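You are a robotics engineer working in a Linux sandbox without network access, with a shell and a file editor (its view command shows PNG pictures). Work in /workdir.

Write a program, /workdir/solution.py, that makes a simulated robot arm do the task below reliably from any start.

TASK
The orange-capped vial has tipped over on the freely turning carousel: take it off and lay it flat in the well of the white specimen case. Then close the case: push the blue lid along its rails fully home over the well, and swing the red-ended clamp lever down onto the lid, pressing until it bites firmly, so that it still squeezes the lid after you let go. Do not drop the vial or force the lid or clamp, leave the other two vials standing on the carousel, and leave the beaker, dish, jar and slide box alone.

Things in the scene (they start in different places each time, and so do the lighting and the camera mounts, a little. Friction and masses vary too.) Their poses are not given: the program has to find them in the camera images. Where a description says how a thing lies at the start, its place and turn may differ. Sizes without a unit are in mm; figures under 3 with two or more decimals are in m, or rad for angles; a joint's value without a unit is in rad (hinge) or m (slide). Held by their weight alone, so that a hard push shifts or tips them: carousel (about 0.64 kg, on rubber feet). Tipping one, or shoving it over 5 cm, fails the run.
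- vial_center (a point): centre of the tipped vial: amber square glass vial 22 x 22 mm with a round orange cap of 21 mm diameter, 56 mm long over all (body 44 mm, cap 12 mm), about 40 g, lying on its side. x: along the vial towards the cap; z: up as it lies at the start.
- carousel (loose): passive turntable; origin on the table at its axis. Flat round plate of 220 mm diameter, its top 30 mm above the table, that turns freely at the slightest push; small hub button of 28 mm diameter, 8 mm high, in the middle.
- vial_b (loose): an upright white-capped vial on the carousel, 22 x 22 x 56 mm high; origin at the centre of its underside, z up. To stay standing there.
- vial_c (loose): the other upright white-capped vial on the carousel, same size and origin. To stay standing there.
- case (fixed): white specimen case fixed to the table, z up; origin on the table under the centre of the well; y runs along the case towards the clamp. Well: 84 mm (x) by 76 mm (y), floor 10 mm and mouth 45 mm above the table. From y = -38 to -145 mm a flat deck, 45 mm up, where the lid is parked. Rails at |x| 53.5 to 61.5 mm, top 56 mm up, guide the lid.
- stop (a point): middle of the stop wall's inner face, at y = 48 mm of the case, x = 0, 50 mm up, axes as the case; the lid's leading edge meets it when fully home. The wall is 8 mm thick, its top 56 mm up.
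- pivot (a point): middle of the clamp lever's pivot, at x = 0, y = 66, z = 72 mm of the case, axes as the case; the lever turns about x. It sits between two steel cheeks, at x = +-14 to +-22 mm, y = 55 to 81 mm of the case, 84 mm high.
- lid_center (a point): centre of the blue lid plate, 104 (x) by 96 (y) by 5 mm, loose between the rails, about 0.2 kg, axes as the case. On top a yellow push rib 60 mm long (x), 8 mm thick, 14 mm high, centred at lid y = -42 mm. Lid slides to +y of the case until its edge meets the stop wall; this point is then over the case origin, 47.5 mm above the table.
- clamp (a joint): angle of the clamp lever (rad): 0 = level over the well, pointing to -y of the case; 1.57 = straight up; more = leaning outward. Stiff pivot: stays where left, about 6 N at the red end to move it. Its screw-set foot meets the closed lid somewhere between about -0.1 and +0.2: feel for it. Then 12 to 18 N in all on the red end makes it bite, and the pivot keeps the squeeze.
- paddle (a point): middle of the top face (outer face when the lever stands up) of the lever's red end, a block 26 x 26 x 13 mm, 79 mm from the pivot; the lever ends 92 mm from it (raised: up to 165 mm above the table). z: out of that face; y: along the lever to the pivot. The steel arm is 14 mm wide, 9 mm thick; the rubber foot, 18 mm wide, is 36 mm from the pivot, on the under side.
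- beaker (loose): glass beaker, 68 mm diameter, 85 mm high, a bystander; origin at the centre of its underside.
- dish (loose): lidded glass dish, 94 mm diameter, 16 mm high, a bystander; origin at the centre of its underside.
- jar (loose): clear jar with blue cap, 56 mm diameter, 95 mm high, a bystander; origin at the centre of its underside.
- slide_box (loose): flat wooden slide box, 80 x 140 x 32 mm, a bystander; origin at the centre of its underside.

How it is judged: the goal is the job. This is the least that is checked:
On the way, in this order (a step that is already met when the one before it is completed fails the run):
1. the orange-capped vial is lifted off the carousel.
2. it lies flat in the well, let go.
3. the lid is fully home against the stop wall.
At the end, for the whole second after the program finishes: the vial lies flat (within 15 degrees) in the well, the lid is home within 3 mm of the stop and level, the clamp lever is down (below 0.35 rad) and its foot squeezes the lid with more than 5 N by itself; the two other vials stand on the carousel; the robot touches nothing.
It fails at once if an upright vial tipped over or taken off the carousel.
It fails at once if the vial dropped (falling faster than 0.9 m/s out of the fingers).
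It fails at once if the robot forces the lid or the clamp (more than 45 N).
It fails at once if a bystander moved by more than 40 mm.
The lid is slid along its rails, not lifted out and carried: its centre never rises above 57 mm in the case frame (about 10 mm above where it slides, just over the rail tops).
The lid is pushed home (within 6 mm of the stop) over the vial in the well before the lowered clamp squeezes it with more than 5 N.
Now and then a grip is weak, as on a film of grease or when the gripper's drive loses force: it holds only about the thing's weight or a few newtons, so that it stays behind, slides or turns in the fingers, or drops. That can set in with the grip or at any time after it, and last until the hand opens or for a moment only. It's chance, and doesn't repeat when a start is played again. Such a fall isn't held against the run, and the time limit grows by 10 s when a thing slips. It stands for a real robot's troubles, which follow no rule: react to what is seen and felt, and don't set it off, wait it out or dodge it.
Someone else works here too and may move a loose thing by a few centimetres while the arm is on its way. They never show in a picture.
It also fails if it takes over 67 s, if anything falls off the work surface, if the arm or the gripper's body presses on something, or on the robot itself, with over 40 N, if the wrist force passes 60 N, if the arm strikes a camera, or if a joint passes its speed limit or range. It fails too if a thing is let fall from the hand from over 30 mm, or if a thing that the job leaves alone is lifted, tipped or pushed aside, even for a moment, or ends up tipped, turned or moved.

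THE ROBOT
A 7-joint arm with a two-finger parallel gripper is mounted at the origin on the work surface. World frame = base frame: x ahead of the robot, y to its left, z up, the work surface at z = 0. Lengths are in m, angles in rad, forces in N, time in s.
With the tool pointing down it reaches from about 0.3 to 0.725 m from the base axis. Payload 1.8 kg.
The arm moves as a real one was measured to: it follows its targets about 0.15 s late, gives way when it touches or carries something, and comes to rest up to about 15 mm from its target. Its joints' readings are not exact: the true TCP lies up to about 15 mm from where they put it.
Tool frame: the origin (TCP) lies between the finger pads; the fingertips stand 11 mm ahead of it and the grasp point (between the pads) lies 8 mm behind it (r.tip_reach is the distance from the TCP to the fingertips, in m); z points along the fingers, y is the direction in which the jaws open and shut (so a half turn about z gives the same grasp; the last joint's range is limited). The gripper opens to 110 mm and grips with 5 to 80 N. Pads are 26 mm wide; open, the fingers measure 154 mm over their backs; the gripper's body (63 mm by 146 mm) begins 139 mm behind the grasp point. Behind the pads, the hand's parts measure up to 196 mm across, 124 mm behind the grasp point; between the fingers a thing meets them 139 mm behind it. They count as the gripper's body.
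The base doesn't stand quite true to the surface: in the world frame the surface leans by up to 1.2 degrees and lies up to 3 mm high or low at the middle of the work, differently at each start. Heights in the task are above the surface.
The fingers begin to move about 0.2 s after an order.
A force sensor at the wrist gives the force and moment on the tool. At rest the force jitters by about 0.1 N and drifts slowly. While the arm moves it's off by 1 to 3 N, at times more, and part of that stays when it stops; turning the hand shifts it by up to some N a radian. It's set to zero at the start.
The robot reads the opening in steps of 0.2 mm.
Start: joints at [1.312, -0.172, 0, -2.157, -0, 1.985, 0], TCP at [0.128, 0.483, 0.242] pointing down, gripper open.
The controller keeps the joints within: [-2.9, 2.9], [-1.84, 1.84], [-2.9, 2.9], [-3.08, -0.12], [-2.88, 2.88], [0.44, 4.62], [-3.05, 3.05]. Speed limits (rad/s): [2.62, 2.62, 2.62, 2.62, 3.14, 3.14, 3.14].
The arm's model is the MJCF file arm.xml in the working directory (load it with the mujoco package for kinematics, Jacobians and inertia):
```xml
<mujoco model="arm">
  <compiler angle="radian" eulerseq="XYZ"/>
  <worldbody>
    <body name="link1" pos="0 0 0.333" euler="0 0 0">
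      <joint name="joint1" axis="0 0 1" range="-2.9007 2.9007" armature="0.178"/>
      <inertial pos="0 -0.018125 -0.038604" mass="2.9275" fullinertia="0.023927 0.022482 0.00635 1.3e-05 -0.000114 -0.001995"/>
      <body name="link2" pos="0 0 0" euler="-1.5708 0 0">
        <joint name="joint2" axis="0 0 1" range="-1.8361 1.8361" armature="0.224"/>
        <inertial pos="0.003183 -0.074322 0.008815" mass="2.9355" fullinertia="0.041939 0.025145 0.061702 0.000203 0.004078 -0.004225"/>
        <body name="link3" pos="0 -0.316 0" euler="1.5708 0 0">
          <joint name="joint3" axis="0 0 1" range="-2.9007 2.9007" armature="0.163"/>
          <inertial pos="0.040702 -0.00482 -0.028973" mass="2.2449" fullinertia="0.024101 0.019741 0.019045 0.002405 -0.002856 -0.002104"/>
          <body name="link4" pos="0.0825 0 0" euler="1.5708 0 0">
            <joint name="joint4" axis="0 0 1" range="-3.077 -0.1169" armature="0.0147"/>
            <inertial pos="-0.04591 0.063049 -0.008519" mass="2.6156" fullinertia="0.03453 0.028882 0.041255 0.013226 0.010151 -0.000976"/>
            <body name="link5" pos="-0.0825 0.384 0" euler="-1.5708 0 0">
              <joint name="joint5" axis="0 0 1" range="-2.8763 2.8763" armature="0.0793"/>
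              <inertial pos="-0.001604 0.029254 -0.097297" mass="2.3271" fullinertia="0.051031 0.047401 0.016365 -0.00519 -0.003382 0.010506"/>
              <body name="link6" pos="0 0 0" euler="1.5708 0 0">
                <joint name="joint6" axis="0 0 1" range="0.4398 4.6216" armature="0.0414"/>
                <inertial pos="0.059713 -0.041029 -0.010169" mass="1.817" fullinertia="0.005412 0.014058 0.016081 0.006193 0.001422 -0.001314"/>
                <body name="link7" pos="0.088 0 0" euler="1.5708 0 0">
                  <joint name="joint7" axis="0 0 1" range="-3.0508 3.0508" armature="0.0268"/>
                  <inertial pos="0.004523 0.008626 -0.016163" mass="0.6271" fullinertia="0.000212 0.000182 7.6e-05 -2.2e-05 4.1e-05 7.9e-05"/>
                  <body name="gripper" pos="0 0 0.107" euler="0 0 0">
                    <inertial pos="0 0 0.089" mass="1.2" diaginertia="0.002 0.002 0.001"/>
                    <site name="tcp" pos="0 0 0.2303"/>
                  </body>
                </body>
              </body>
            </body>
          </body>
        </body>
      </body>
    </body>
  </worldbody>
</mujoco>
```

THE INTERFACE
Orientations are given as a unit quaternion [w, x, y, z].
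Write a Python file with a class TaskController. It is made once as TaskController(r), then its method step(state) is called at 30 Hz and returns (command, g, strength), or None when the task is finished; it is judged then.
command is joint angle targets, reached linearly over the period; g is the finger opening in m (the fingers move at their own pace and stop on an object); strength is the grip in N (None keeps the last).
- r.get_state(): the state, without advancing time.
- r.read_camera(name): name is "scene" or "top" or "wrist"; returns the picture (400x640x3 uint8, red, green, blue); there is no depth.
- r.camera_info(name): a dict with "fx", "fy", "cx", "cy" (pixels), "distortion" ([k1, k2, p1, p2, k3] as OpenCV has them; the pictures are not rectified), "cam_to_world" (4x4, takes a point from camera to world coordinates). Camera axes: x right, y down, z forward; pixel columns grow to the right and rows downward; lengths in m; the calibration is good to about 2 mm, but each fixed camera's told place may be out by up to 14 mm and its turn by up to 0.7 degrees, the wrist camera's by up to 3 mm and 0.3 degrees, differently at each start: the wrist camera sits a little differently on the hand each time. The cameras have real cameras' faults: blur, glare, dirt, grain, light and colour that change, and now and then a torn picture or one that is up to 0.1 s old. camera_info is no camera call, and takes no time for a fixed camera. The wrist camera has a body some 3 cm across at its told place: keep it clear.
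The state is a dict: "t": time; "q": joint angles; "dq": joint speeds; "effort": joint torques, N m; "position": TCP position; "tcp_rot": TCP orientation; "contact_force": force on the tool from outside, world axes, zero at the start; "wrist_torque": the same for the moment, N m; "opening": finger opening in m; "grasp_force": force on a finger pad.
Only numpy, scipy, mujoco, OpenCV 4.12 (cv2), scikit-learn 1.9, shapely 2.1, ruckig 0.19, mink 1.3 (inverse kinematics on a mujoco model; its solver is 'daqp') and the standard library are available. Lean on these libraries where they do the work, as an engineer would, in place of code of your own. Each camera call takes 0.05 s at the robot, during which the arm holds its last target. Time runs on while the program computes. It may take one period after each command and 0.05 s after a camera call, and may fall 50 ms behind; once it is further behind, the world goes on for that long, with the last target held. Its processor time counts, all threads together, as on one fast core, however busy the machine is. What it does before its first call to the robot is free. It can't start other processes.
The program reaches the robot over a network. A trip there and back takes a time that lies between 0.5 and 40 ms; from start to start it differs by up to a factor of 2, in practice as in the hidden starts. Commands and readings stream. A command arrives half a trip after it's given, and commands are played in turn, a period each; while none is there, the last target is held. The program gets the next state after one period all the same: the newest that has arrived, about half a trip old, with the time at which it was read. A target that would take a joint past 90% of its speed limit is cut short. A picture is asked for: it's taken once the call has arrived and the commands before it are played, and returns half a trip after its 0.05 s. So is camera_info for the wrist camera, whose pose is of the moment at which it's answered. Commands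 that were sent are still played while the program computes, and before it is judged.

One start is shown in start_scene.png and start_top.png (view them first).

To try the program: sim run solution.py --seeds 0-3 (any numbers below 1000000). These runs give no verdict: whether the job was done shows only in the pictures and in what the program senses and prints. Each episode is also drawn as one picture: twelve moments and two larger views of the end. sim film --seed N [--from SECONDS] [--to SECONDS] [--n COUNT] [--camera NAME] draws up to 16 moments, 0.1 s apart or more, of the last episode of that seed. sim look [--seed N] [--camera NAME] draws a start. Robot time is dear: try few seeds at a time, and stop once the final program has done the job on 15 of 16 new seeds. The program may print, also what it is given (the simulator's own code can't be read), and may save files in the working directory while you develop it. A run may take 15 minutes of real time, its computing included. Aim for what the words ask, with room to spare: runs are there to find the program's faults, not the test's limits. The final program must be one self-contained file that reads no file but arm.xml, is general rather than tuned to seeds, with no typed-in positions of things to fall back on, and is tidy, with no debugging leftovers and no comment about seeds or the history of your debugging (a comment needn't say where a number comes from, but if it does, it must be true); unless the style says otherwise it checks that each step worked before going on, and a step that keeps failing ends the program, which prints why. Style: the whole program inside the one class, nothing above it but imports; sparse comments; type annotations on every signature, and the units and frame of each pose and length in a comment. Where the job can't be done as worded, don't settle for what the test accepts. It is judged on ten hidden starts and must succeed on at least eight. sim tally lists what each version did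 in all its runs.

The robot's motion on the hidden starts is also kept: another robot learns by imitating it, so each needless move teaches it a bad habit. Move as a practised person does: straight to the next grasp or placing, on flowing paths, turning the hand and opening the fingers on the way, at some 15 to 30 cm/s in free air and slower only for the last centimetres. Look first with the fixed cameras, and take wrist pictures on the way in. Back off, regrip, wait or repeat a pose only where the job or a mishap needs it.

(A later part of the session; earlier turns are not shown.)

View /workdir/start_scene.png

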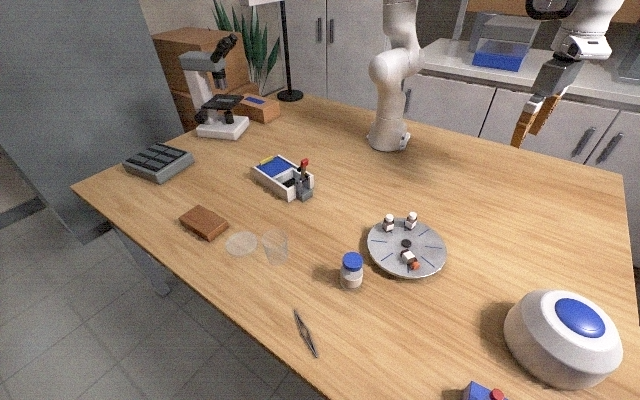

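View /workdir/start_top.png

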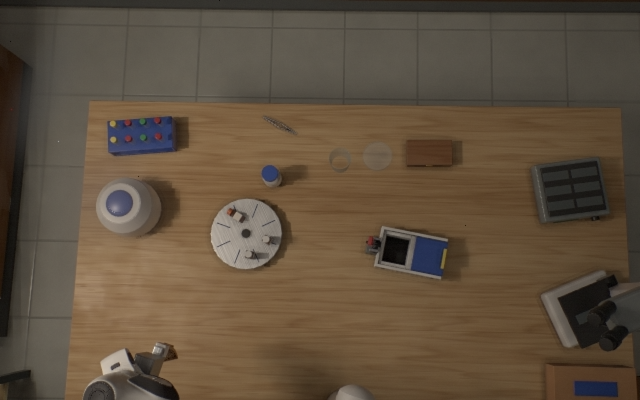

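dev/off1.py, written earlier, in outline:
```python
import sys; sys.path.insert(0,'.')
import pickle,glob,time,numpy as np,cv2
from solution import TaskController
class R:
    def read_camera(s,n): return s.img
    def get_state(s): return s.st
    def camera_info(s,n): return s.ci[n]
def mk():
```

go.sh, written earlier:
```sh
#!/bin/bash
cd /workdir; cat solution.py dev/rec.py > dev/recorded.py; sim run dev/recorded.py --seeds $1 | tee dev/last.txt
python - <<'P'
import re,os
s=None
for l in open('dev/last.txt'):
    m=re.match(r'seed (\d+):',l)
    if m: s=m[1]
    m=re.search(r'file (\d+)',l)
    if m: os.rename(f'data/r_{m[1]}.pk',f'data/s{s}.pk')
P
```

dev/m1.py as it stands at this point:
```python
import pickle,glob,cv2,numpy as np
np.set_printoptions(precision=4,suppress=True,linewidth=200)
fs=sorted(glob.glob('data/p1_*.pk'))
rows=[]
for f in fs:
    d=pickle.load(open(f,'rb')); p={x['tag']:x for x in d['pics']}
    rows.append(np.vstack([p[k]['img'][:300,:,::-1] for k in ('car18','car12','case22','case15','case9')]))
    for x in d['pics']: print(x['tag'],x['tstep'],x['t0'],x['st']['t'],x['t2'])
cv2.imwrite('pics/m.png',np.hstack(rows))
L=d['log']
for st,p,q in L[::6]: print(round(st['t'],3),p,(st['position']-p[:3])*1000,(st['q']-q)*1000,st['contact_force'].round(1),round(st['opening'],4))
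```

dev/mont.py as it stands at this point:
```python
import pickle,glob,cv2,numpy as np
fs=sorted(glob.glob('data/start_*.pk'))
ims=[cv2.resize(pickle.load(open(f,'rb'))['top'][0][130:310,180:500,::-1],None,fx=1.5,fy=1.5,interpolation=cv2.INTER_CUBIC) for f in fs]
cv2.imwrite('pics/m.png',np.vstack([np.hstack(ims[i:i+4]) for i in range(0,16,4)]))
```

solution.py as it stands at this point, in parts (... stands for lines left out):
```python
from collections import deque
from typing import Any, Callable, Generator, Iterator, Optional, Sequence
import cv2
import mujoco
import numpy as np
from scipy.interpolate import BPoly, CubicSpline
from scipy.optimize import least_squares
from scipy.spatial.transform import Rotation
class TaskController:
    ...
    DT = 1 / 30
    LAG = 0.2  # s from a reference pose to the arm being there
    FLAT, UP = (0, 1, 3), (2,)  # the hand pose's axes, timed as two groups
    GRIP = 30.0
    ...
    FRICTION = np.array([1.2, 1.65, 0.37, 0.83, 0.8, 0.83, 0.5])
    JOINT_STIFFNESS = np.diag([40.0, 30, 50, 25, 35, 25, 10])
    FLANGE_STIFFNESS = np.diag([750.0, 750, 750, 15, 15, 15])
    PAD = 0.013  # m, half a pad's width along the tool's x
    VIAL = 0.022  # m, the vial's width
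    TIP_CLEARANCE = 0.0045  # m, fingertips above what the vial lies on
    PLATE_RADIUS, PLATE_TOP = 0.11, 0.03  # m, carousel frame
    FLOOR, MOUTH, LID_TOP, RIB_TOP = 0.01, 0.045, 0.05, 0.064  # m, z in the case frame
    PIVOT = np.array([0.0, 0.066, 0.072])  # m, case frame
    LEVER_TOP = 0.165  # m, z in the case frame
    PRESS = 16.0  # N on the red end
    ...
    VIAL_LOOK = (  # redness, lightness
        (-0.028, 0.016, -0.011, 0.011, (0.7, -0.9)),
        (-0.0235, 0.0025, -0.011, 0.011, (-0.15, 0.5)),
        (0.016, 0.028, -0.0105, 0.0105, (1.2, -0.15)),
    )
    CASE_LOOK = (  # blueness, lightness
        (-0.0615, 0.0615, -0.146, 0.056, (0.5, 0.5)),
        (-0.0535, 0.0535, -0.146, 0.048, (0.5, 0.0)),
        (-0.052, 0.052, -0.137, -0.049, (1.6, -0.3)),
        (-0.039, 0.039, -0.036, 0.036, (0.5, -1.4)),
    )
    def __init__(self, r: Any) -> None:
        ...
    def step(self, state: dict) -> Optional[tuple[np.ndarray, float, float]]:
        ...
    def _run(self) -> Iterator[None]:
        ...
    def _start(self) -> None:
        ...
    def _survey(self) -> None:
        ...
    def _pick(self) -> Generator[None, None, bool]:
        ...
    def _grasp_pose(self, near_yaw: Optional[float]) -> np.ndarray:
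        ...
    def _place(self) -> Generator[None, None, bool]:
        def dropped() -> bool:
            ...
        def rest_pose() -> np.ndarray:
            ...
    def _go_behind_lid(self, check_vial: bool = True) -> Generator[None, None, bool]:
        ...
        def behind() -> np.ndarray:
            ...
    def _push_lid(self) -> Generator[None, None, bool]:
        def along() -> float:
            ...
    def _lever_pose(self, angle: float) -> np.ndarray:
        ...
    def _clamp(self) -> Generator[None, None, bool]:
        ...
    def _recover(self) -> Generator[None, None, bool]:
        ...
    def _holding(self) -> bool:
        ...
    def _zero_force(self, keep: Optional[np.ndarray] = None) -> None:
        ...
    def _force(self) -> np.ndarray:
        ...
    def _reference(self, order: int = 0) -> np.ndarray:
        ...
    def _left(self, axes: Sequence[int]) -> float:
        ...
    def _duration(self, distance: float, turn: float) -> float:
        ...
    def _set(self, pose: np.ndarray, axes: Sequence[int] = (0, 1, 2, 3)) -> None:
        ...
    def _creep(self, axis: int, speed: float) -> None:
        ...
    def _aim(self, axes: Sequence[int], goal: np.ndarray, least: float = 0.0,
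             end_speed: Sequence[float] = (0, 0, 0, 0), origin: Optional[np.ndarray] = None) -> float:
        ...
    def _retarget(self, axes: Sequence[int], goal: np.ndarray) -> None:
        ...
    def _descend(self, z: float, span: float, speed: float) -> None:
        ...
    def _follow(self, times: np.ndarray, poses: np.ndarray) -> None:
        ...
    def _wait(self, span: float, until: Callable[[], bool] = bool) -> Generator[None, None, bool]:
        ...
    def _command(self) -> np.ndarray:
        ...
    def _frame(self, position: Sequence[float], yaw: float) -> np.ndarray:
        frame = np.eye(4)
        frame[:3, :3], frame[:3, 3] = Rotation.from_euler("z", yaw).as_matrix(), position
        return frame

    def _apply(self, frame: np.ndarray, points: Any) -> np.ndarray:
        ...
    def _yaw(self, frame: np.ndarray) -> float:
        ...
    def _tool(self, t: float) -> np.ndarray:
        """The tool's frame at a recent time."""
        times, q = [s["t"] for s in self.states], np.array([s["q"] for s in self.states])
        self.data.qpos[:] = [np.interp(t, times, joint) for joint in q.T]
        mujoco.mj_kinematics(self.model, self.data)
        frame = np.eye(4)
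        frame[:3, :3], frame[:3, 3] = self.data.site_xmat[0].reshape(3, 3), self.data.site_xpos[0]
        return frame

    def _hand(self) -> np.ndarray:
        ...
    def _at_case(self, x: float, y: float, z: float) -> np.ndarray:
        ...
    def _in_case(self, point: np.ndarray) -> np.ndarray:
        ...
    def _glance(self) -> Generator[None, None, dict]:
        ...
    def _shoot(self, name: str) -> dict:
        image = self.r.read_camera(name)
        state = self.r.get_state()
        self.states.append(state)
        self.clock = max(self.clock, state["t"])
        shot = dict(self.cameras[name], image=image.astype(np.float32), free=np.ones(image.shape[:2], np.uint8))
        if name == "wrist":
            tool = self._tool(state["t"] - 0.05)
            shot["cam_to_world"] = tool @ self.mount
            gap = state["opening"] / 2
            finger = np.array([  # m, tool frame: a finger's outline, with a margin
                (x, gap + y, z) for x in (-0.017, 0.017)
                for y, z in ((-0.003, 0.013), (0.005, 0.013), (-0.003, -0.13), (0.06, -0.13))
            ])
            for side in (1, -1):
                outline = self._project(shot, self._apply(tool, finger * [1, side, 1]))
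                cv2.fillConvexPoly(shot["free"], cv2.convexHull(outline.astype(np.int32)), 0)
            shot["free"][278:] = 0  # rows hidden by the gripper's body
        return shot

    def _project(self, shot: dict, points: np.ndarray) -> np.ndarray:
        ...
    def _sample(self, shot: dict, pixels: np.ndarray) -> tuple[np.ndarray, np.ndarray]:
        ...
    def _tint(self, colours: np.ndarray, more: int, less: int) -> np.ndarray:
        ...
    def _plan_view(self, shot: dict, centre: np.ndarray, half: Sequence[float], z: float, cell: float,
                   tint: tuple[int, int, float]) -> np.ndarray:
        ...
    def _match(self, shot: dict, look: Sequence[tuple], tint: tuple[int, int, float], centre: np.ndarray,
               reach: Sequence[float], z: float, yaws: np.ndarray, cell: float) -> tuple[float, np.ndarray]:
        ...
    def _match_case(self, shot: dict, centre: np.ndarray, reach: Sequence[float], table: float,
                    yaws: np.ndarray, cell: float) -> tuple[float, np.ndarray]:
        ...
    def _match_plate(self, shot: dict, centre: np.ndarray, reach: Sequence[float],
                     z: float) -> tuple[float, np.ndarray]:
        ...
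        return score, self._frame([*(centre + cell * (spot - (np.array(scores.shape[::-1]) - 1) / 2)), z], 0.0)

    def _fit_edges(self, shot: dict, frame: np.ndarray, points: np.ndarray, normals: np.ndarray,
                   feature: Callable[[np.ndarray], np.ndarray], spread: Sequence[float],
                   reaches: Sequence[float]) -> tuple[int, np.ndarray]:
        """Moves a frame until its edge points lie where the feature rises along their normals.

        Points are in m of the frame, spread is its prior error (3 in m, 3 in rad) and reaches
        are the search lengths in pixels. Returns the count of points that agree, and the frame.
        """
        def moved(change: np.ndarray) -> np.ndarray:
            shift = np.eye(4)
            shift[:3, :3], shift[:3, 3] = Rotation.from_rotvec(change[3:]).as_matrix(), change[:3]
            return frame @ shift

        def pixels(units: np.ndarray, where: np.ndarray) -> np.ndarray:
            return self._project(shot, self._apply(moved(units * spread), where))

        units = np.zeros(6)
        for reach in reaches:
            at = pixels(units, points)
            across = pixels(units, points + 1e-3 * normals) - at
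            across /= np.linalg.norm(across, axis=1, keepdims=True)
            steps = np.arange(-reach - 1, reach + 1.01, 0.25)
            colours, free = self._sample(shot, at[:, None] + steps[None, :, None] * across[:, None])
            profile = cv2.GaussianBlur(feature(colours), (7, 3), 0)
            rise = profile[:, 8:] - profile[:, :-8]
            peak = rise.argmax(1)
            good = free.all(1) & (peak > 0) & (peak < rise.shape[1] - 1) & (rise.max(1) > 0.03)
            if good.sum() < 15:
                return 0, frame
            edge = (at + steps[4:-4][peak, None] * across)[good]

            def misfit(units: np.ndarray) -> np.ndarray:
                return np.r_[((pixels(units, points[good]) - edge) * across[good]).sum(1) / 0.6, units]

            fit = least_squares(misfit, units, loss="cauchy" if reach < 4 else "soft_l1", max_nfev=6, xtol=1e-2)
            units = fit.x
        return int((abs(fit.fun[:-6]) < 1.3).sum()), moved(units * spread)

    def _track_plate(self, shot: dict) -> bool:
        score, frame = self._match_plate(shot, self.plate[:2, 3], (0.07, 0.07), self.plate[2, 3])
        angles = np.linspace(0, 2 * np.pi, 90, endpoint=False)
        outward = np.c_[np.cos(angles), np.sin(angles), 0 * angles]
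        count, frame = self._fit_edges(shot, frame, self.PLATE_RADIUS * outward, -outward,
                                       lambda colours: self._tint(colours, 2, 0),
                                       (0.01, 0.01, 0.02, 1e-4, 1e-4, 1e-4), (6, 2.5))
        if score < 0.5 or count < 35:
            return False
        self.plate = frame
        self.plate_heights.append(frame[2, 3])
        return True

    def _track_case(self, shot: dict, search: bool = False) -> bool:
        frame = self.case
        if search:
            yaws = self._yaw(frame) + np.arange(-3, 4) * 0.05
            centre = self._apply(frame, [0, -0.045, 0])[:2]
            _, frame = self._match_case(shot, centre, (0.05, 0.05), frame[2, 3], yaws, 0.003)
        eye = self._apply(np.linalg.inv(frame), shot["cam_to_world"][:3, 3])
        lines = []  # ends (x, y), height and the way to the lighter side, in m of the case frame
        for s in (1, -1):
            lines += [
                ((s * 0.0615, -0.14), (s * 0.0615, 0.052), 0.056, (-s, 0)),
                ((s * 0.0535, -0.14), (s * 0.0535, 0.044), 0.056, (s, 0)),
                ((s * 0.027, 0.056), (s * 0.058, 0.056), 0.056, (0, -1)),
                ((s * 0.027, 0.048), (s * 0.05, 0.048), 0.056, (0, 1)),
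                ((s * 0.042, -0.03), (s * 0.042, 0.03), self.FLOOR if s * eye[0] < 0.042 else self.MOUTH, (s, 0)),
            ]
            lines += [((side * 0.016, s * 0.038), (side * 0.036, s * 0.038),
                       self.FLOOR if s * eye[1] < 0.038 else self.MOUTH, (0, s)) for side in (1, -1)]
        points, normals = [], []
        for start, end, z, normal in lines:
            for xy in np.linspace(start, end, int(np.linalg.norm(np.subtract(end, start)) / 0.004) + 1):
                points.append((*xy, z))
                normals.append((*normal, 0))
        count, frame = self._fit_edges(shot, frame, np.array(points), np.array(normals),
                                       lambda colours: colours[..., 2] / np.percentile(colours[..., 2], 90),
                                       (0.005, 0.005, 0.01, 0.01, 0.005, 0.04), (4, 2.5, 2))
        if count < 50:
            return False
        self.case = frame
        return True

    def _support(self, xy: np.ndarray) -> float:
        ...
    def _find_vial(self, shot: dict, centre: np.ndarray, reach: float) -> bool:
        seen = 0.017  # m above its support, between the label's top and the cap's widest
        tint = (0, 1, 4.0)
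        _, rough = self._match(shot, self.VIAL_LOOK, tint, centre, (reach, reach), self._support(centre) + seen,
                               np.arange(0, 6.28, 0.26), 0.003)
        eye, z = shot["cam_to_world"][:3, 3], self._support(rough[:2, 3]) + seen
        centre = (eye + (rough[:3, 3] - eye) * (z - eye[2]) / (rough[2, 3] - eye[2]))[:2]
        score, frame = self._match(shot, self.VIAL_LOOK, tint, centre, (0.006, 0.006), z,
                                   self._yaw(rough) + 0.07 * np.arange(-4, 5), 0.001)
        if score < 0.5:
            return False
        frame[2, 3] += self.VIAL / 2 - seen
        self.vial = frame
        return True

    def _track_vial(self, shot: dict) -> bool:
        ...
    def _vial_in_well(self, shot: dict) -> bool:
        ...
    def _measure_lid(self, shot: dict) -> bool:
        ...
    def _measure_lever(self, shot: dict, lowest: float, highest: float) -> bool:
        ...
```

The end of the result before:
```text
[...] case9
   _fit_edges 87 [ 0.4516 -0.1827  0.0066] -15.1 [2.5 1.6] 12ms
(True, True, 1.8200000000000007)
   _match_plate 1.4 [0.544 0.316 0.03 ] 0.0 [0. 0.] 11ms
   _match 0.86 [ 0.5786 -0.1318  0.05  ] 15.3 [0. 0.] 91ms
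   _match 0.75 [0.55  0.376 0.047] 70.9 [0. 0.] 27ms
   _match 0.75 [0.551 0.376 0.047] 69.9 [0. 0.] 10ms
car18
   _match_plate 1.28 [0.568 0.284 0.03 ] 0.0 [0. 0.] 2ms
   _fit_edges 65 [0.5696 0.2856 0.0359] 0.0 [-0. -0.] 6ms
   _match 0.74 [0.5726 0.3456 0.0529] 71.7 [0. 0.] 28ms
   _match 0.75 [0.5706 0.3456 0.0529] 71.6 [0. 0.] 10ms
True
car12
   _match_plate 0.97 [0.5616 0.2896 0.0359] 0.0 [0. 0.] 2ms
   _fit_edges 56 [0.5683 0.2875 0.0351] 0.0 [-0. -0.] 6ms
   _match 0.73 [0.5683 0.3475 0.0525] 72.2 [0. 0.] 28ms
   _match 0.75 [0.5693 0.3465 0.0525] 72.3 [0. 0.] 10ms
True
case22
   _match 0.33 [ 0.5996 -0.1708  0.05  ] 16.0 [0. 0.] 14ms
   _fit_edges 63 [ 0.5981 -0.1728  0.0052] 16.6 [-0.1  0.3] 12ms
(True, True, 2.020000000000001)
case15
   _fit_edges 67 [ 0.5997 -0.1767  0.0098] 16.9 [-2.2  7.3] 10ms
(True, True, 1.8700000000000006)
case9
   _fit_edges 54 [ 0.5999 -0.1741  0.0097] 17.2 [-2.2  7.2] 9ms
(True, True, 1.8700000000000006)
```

```bash
cd /workdir; python - <<'E'
import re
s=open('solution.py').read()
a=s.index("        Points are in m of the frame, spread"); b=s.index("        def pixels(units")
s=s[:a]+'''        Points are in m of the frame, spread is its prior error (x, y, z, yaw) and reaches are
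        the search lengths in pixels. Returns the count of points that agree, and the frame.
        """
        def moved(change: np.ndarray) -> np.ndarray:
            return frame @ self._frame(change[:3], change[3])

'''+s[b:]
s=s.replace("units = np.zeros(6)","units = np.zeros(4)").replace("fit.fun[:-6]","fit.fun[:-4]")
s=s.replace("(0.01, 0.01, 0.02, 1e-4, 1e-4, 1e-4)","(0.01, 0.01, 0.02, 0.0)").replace("(0.005, 0.005, 0.01, 0.01, 0.005, 0.04)","(0.005, 0.005, 0.008, 0.04)")
s=s.replace('''        frame = np.eye(4)
        frame[:3, :3], frame[:3, 3] = Rotation.from_euler("z", yaw).as_matrix(), position
        return frame
''','''        c, s, (x, y, z) = np.cos(yaw), np.sin(yaw), position
        return np.array([[c, -s, 0, x], [s, c, 0, y], [0, 0, 1, z], [0, 0, 0, 1]])
''')
open('solution.py','w').write(s)
E
cat > dev/draw.py <<'E'
import cv2,numpy as np
def draw(c,sh,case=None,plate=None,vial=None,box=(240,110,420,290),k=3,txt=''):
    im=sh['image'].astype(float); x0,y0,x1,y1=box
    im=im[y0:y1,x0:x1,::-1]; im=np.clip(im*255/np.percentile(im,99.5),0,255).astype(np.uint8)
    im=cv2.resize(im,None,fx=k,fy=k,interpolation=cv2.INTER_CUBIC)
    fr=cv2.resize(sh['free'][y0:y1,x0:x1],None,fx=k,fy=k,interpolation=cv2.INTER_NEAREST)
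    cv2.drawContours(im,cv2.findContours(1-fr,cv2.RETR_LIST,cv2.CHAIN_APPROX_NONE)[0],-1,(255,255,0),1)
    def poly(F,P,col):
        u=(c._project(sh,c._apply(F,np.array(P,float)))-[x0,y0]+.5)*k-.5
        cv2.polylines(im,[(u*16).astype(np.int32)],True,col,1,cv2.LINE_AA,4)
    def rect(a,b,c_,d,z): return [(a,c_,z),(b,c_,z),(b,d,z),(a,d,z)]
    if case is not None:
        poly(case,rect(-.0615,.0615,-.145,.056,.056),(0,255,0)); poly(case,rect(-.0535,.0535,-.145,.048,.056),(0,255,0)); poly(case,rect(-.042,.042,-.038,.038,.01),(255,0,255)); poly(case,rect(-.042,.042,-.038,.038,.045),(0,0,255))
    if plate is not None:
        a=np.linspace(0,6.283,60); poly(plate,np.c_[.11*np.cos(a),.11*np.sin(a),0*a],(0,255,0))
    if vial is not None: poly(vial,rect(-.028,.028,-.011,.011,.011),(0,255,0))
    cv2.putText(im,txt,(3,14),0,.5,(255,255,255),1)
    return im
E
cat > dev/off2.py <<'E'
import sys; sys.path.insert(0,'dev')
import off1; from off1 import *; from draw import draw
off1.Q=0; rows=[]
for f in sorted(glob.glob('data/p1_*.pk')):
    d=pickle.load(open(f,'rb')); P={x['tag']:x for x in d['pics']}; r,c=mk(); r.ci={'top':P['top']['cam'],'wrist':P['w0']['cam']}; r.st=P['top']['st']; r.img=P['top']['img']; c.states.append(r.st); c._start(); c._survey(); row=[]
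    for k in ('car12','case22','case15','case9'):
        r.st=P[k]['st']; r.img=P[k]['img']; c.states.clear(); sh=c._shoot('wrist')
        if 'car' in k: c._track_vial(sh); row.append(draw(c,sh,None,c.plate,c.vial,(250,125,410,285)))
        else: c._track_case(sh,k=='case22'); row.append(draw(c,sh,c.case,box=(250,125,410,285)))
    rows.append(np.hstack(row))
cv2.imwrite('pics/m.png',np.vstack(rows))
E
python dev/off2.py | grep fit_
```

View /workdir/pics/m.png

```text
   _fit_edges 57 [0.4756 0.1927 0.0321] 0.0 [0. 0.] 7ms
   _fit_edges 84 [ 0.4251 -0.1441  0.0008] -13.2 [0. 0.] 8ms
   _fit_edges 80 [ 0.4238 -0.1442  0.0001] -12.8 [0. 0.] 8ms
   _fit_edges 73 [ 0.4239 -0.1418 -0.0003] -12.7 [0. 0.] 8ms
   _fit_edges 52 [0.6141 0.1806 0.0386] 0.0 [0. 0.] 5ms
   _fit_edges 78 [ 0.4558 -0.1776  0.0068] -14.5 [0. 0.] 9ms
   _fit_edges 87 [ 0.453  -0.1836  0.0052] -14.8 [0. 0.] 9ms
   _fit_edges 79 [ 0.4535 -0.1812  0.0045] -14.9 [0. 0.] 9ms
   _fit_edges 56 [0.5683 0.2874 0.0351] 0.0 [0. 0.] 6ms
   _fit_edges 61 [ 0.5979 -0.1725  0.0051] 16.6 [0. 0.] 8ms
   _fit_edges 58 [ 0.5976 -0.1699  0.0051] 17.0 [0. 0.] 8ms
   _fit_edges 51 [ 0.5978 -0.1672  0.005 ] 17.1 [0. 0.] 7ms
```

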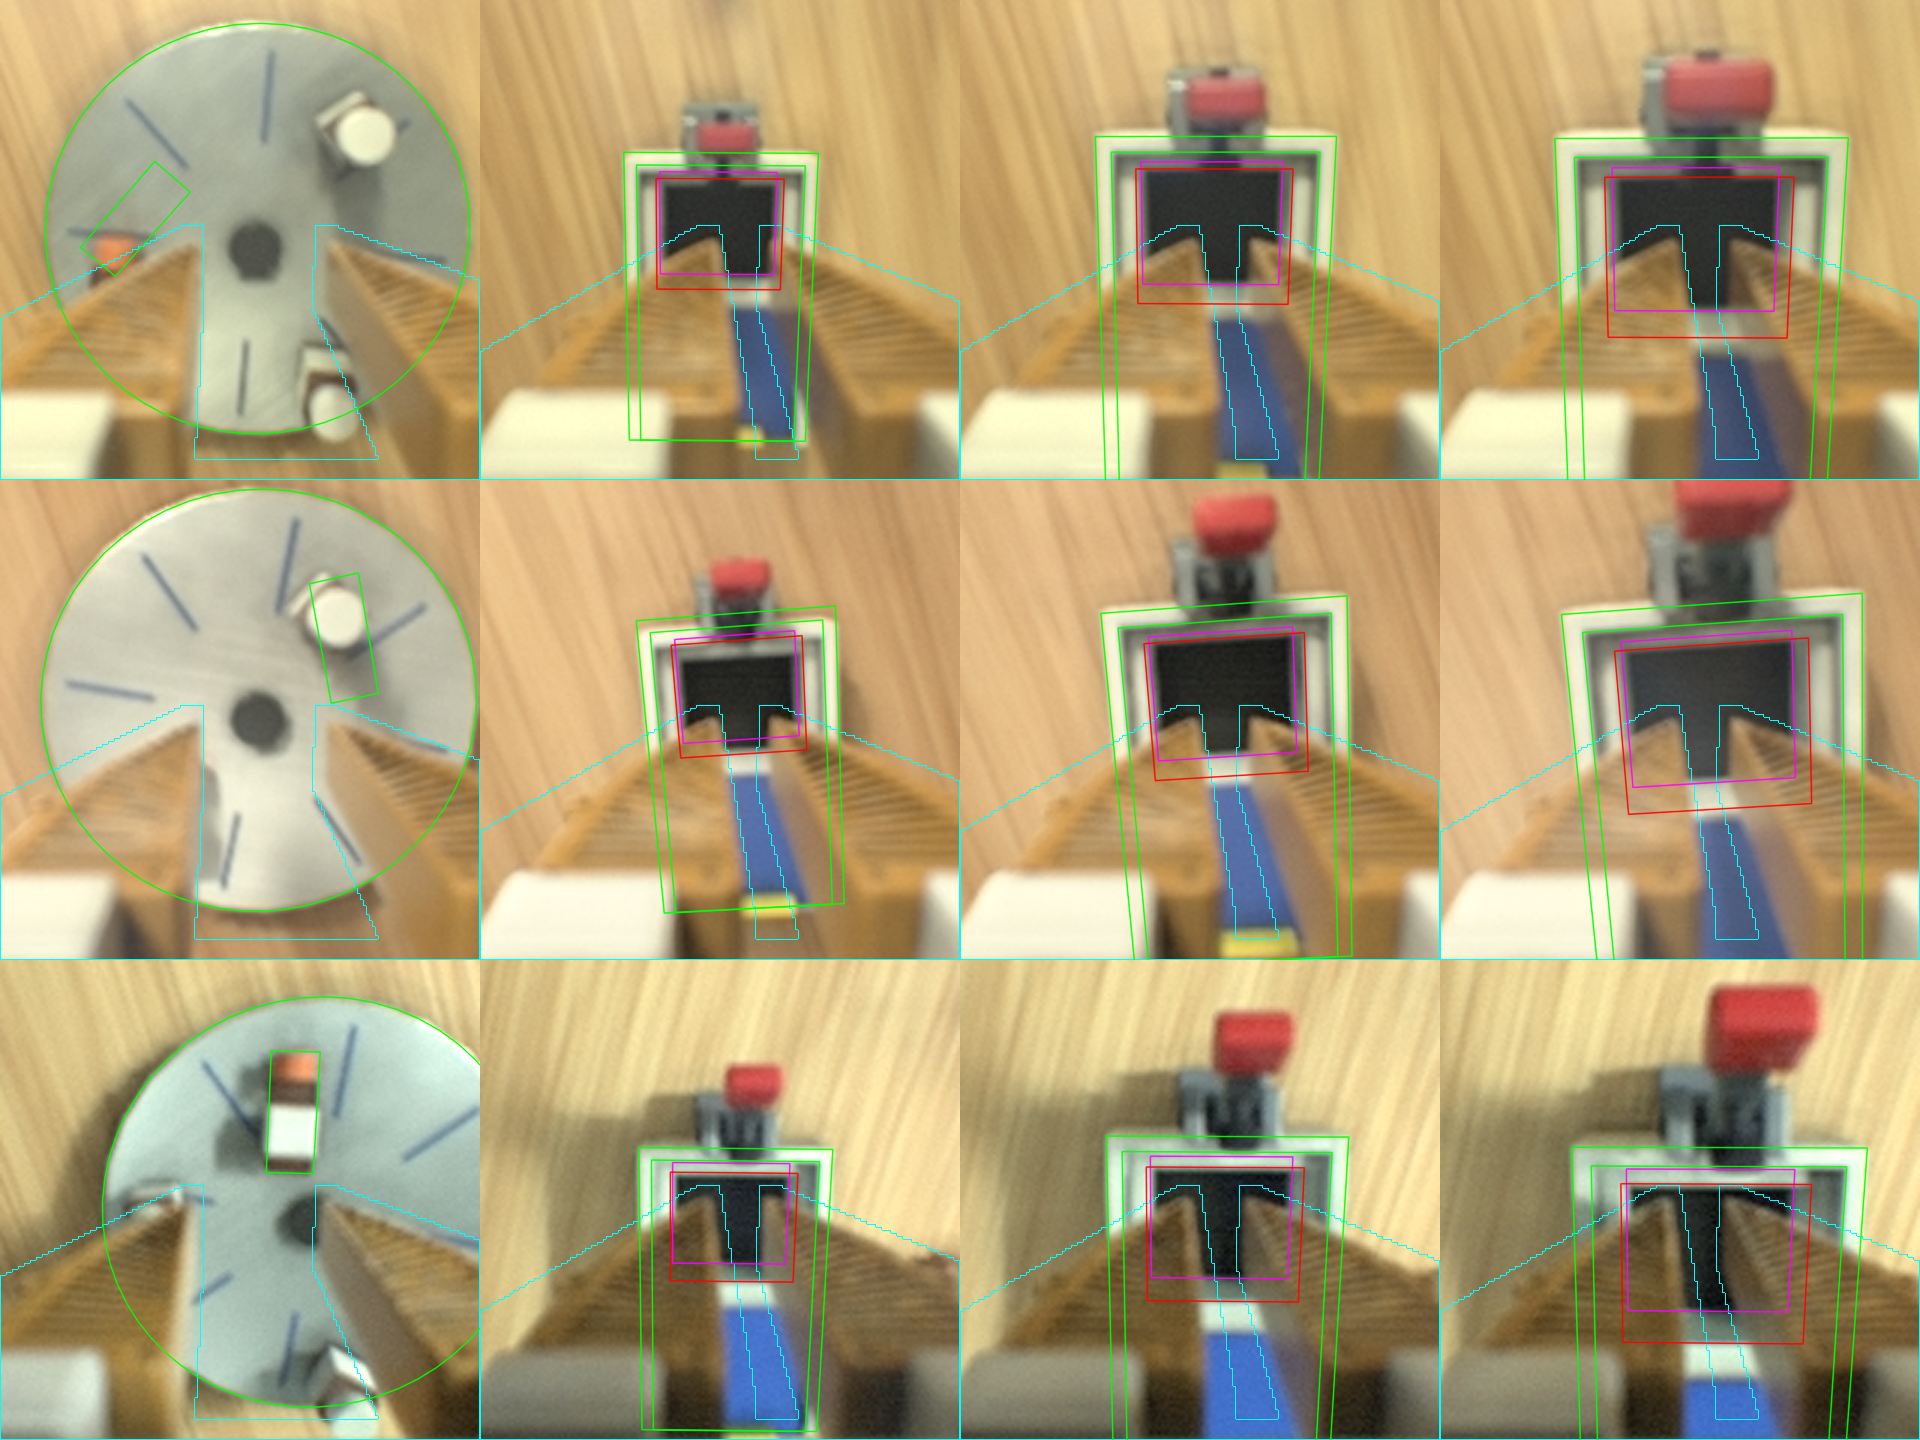

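```bash
cd /workdir; cat > dev/off3.py <<'E'
import sys; sys.path.insert(0,'dev')
import off1; from off1 import *
from scipy.spatial.transform import Rotation as Rot
for f in sorted(glob.glob('data/p1_*.pk')):
    d=pickle.load(open(f,'rb')); P={x['tag']:x for x in d['pics']}; r,c=mk(); r.ci={'top':P['top']['cam'],'wrist':P['w0']['cam']}; r.st=P['top']['st']; r.img=P['top']['img']; c.states.append(r.st); c._start()
    for k in ('car18','car12','case22','case15','case9'):
        r.st=P[k]['st']; r.img=P[k]['img']; c.states.clear(); sh=c._shoot('wrist')
        D=np.linalg.inv(sh['cam_to_world'])@P[k]['cam']['cam_to_world']; T=c._tool(r.st['t'])
        print(k,D[:3,3]*1000,np.degrees(Rot.from_matrix(D[:3,:3]).as_rotvec()),T[:3,3],np.degrees(T[:2,2]), sh['cam_to_world'][:3,3])
print(c.mount)
E
python dev/off3.py
```

```text
car18 [ 0.0058 -0.0044  0.0057] [-0.0004  0.0004  0.0004] [0.4756 0.203  0.179 ] [-0.3403 -0.0639] [0.4799 0.2735 0.3898]
car12 [ 0.0025 -0.0012  0.0018] [-0.0004  0.0003  0.0008] [0.4762 0.2028 0.1176] [-0.9877 -0.4612] [0.4829 0.2747 0.3279]
case22 [ 0.0021 -0.0058  0.0043] [-0.0006  0.0006 -0.0007] [ 0.4329 -0.1218  0.2173] [-0.196   0.4064] [ 0.4323 -0.053   0.4287]
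case15 [0.005  0.0146 0.0111] [-0.0005 -0.001   0.0018] [ 0.4248 -0.1354  0.1471] [-1.094   0.5985] [ 0.4275 -0.0674  0.3588]
case9 [ 0.0039 -0.0113  0.0037] [-0.0008  0.0002 -0.0012] [ 0.4243 -0.1356  0.0928] [-1.0314  0.4757] [ 0.4268 -0.0671  0.3043]
car18 [-0.0028 -0.0012 -0.0075] [-0.     -0.0001 -0.0021] [0.6178 0.188  0.1787] [1.156  0.0003] [0.6166 0.2582 0.3896]
car12 [ 0.0011 -0.0068 -0.0104] [ 0.0005 -0.0008 -0.0006] [0.6126 0.1858 0.1173] [-0.8508 -0.7008] [0.6188 0.2586 0.3273]
case22 [ 0.0011 -0.0055  0.0076] [ 0.0001 -0.0024 -0.0003] [ 0.4532 -0.1649  0.2174] [-1.4637  0.7433] [ 0.4645 -0.0977  0.4289]
case15 [ 0.0072  0.0069 -0.0052] [ 0.0003 -0.0004  0.0012] [ 0.4459 -0.1784  0.1471] [-1.0528  0.5516] [ 0.4558 -0.1104  0.3585]
case9 [ 0.0003 -0.0038  0.0047] [-0.0005 -0.0006 -0.0019] [ 0.4455 -0.1786  0.0928] [-1.0259  0.4416] [ 0.4553 -0.1102  0.3041]
car18 [ 0.0013  0.0067 -0.0138] [ 0.0011  0.0006 -0.0001] [0.5459 0.3165 0.1785] [1.1113 0.3138] [0.5448 0.3855 0.3898]
car12 [-0.0074 -0.0001 -0.0081] [-0.0001 -0.0002 -0.0003] [0.5412 0.313  0.1174] [-0.6983 -0.8403] [0.5468 0.3863 0.3272]
case22 [-0.01   -0.0054  0.0015] [ 0.0016 -0.0022 -0.0009] [ 0.5779 -0.1296  0.2187] [-0.2455 -0.0887] [ 0.5426 -0.0691  0.4296]
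case15 [-0.006   0.0005 -0.0117] [-0.0003 -0.0001 -0.0013] [ 0.5827 -0.1445  0.1464] [-1.1983  0.045 ] [ 0.5509 -0.0845  0.3581]
case9 [-0.0118  0.0015  0.001 ] [ 0.0006 -0.0014 -0.0009] [ 0.5821 -0.1447  0.0924] [-1.1723 -0.0325] [ 0.5502 -0.0844  0.304 ]
[[-0.0005 -0.979  -0.2038  0.0682]
 [ 1.     -0.0006  0.0002 -0.0169]
 [-0.0003 -0.2038  0.979  -0.2109]
 [ 0.      0.      0.      1.    ]]
```

```bash
cd /workdir; python - <<'E'
s=open('solution.py').read()
s=s.replace('''        if score < 0.5:
            return False
        frame[2, 3] += self.VIAL''','''        spots = [[(x, y, 0) for y in np.linspace(-0.005, 0.005, 5)] for x in (0.022, 0.009, -0.01)]
        colours, free = self._sample(shot, self._project(shot, self._apply(frame, spots)))
        cap, shoulder, label = colours.mean(1)
        orange = self._tint(cap, 0, 1) - self._tint(label, 0, 1) > 0.06
        if score < 0.5 or not free.all() or not orange or shoulder.sum() > 0.85 * label.sum():
            return False
        frame[2, 3] += self.VIAL''')
s=s.replace('''            shot["free"][278:] = 0''','''            if self.jaw == 0 and self._holding():
                held = np.array(np.meshgrid((-0.036, 0.036), (-0.014, 0.014), (-0.03, 0.012))).reshape(3, -1).T
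                outline = self._project(shot, self._apply(tool, held))
                cv2.fillConvexPoly(shot["free"], cv2.convexHull(outline.astype(np.int32)), 0)
            shot["free"][278:] = 0''')
s=s.replace('''        count, frame = self._fit_edges(shot, frame, np.array(points), np.array(normals),
                                       lambda colours: colours[..., 2] / np.percentile(colours[..., 2], 90),
                                       (0.005, 0.005, 0.008, 0.04), (4, 2.5, 2))
        if count < 50:''','''        fits = [
            self._fit_edges(shot, frame @ self._frame([0, y, 0], 0), np.array(points), np.array(normals),
                            lambda colours: colours[..., 2] / np.percentile(colours[..., 2], 90),
                            (0.005, 0.005, 0.008, 0.04), (4, 2.5, 2))
            for y in (0, -0.008, 0.008)
        ]
        count, frame = max(fits, key=lambda fit: fit[0])
        if count < 40:''')
s=s.replace('''        self.plate = frame
        self.plate_heights.append''','''        if not self.plate_heights:  # the top camera is out by about as much at the case
            self.case[:3, 3] += frame[:3, 3] - self.plate[:3, 3]
        self.plate = frame
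        self.plate_heights.append''')
open('solution.py','w').write(s)
E
dev/go.sh 0
```

```text
seed 0: ran (14.31 s, 0.66 s of it while the program computed)
  peaks (forces smoothed over 0.04 s; joint_speed as a share of its limit): {'wrist_N': 7.46, 'joint_speed': 0.3}
  printed:
    _pick 0.1-5.2 True
    _place 5.2-9.2 True
    _go_behind_lid 9.2-11.3 False
    _recover 11.3-12.9 False
    Stopped at 12.8 s: the vial is not to be seen lying anywhere
    file 1799221707259111157
seed 0 drawn, picture: /workdir/pics/film_20_0.png
1 run
```

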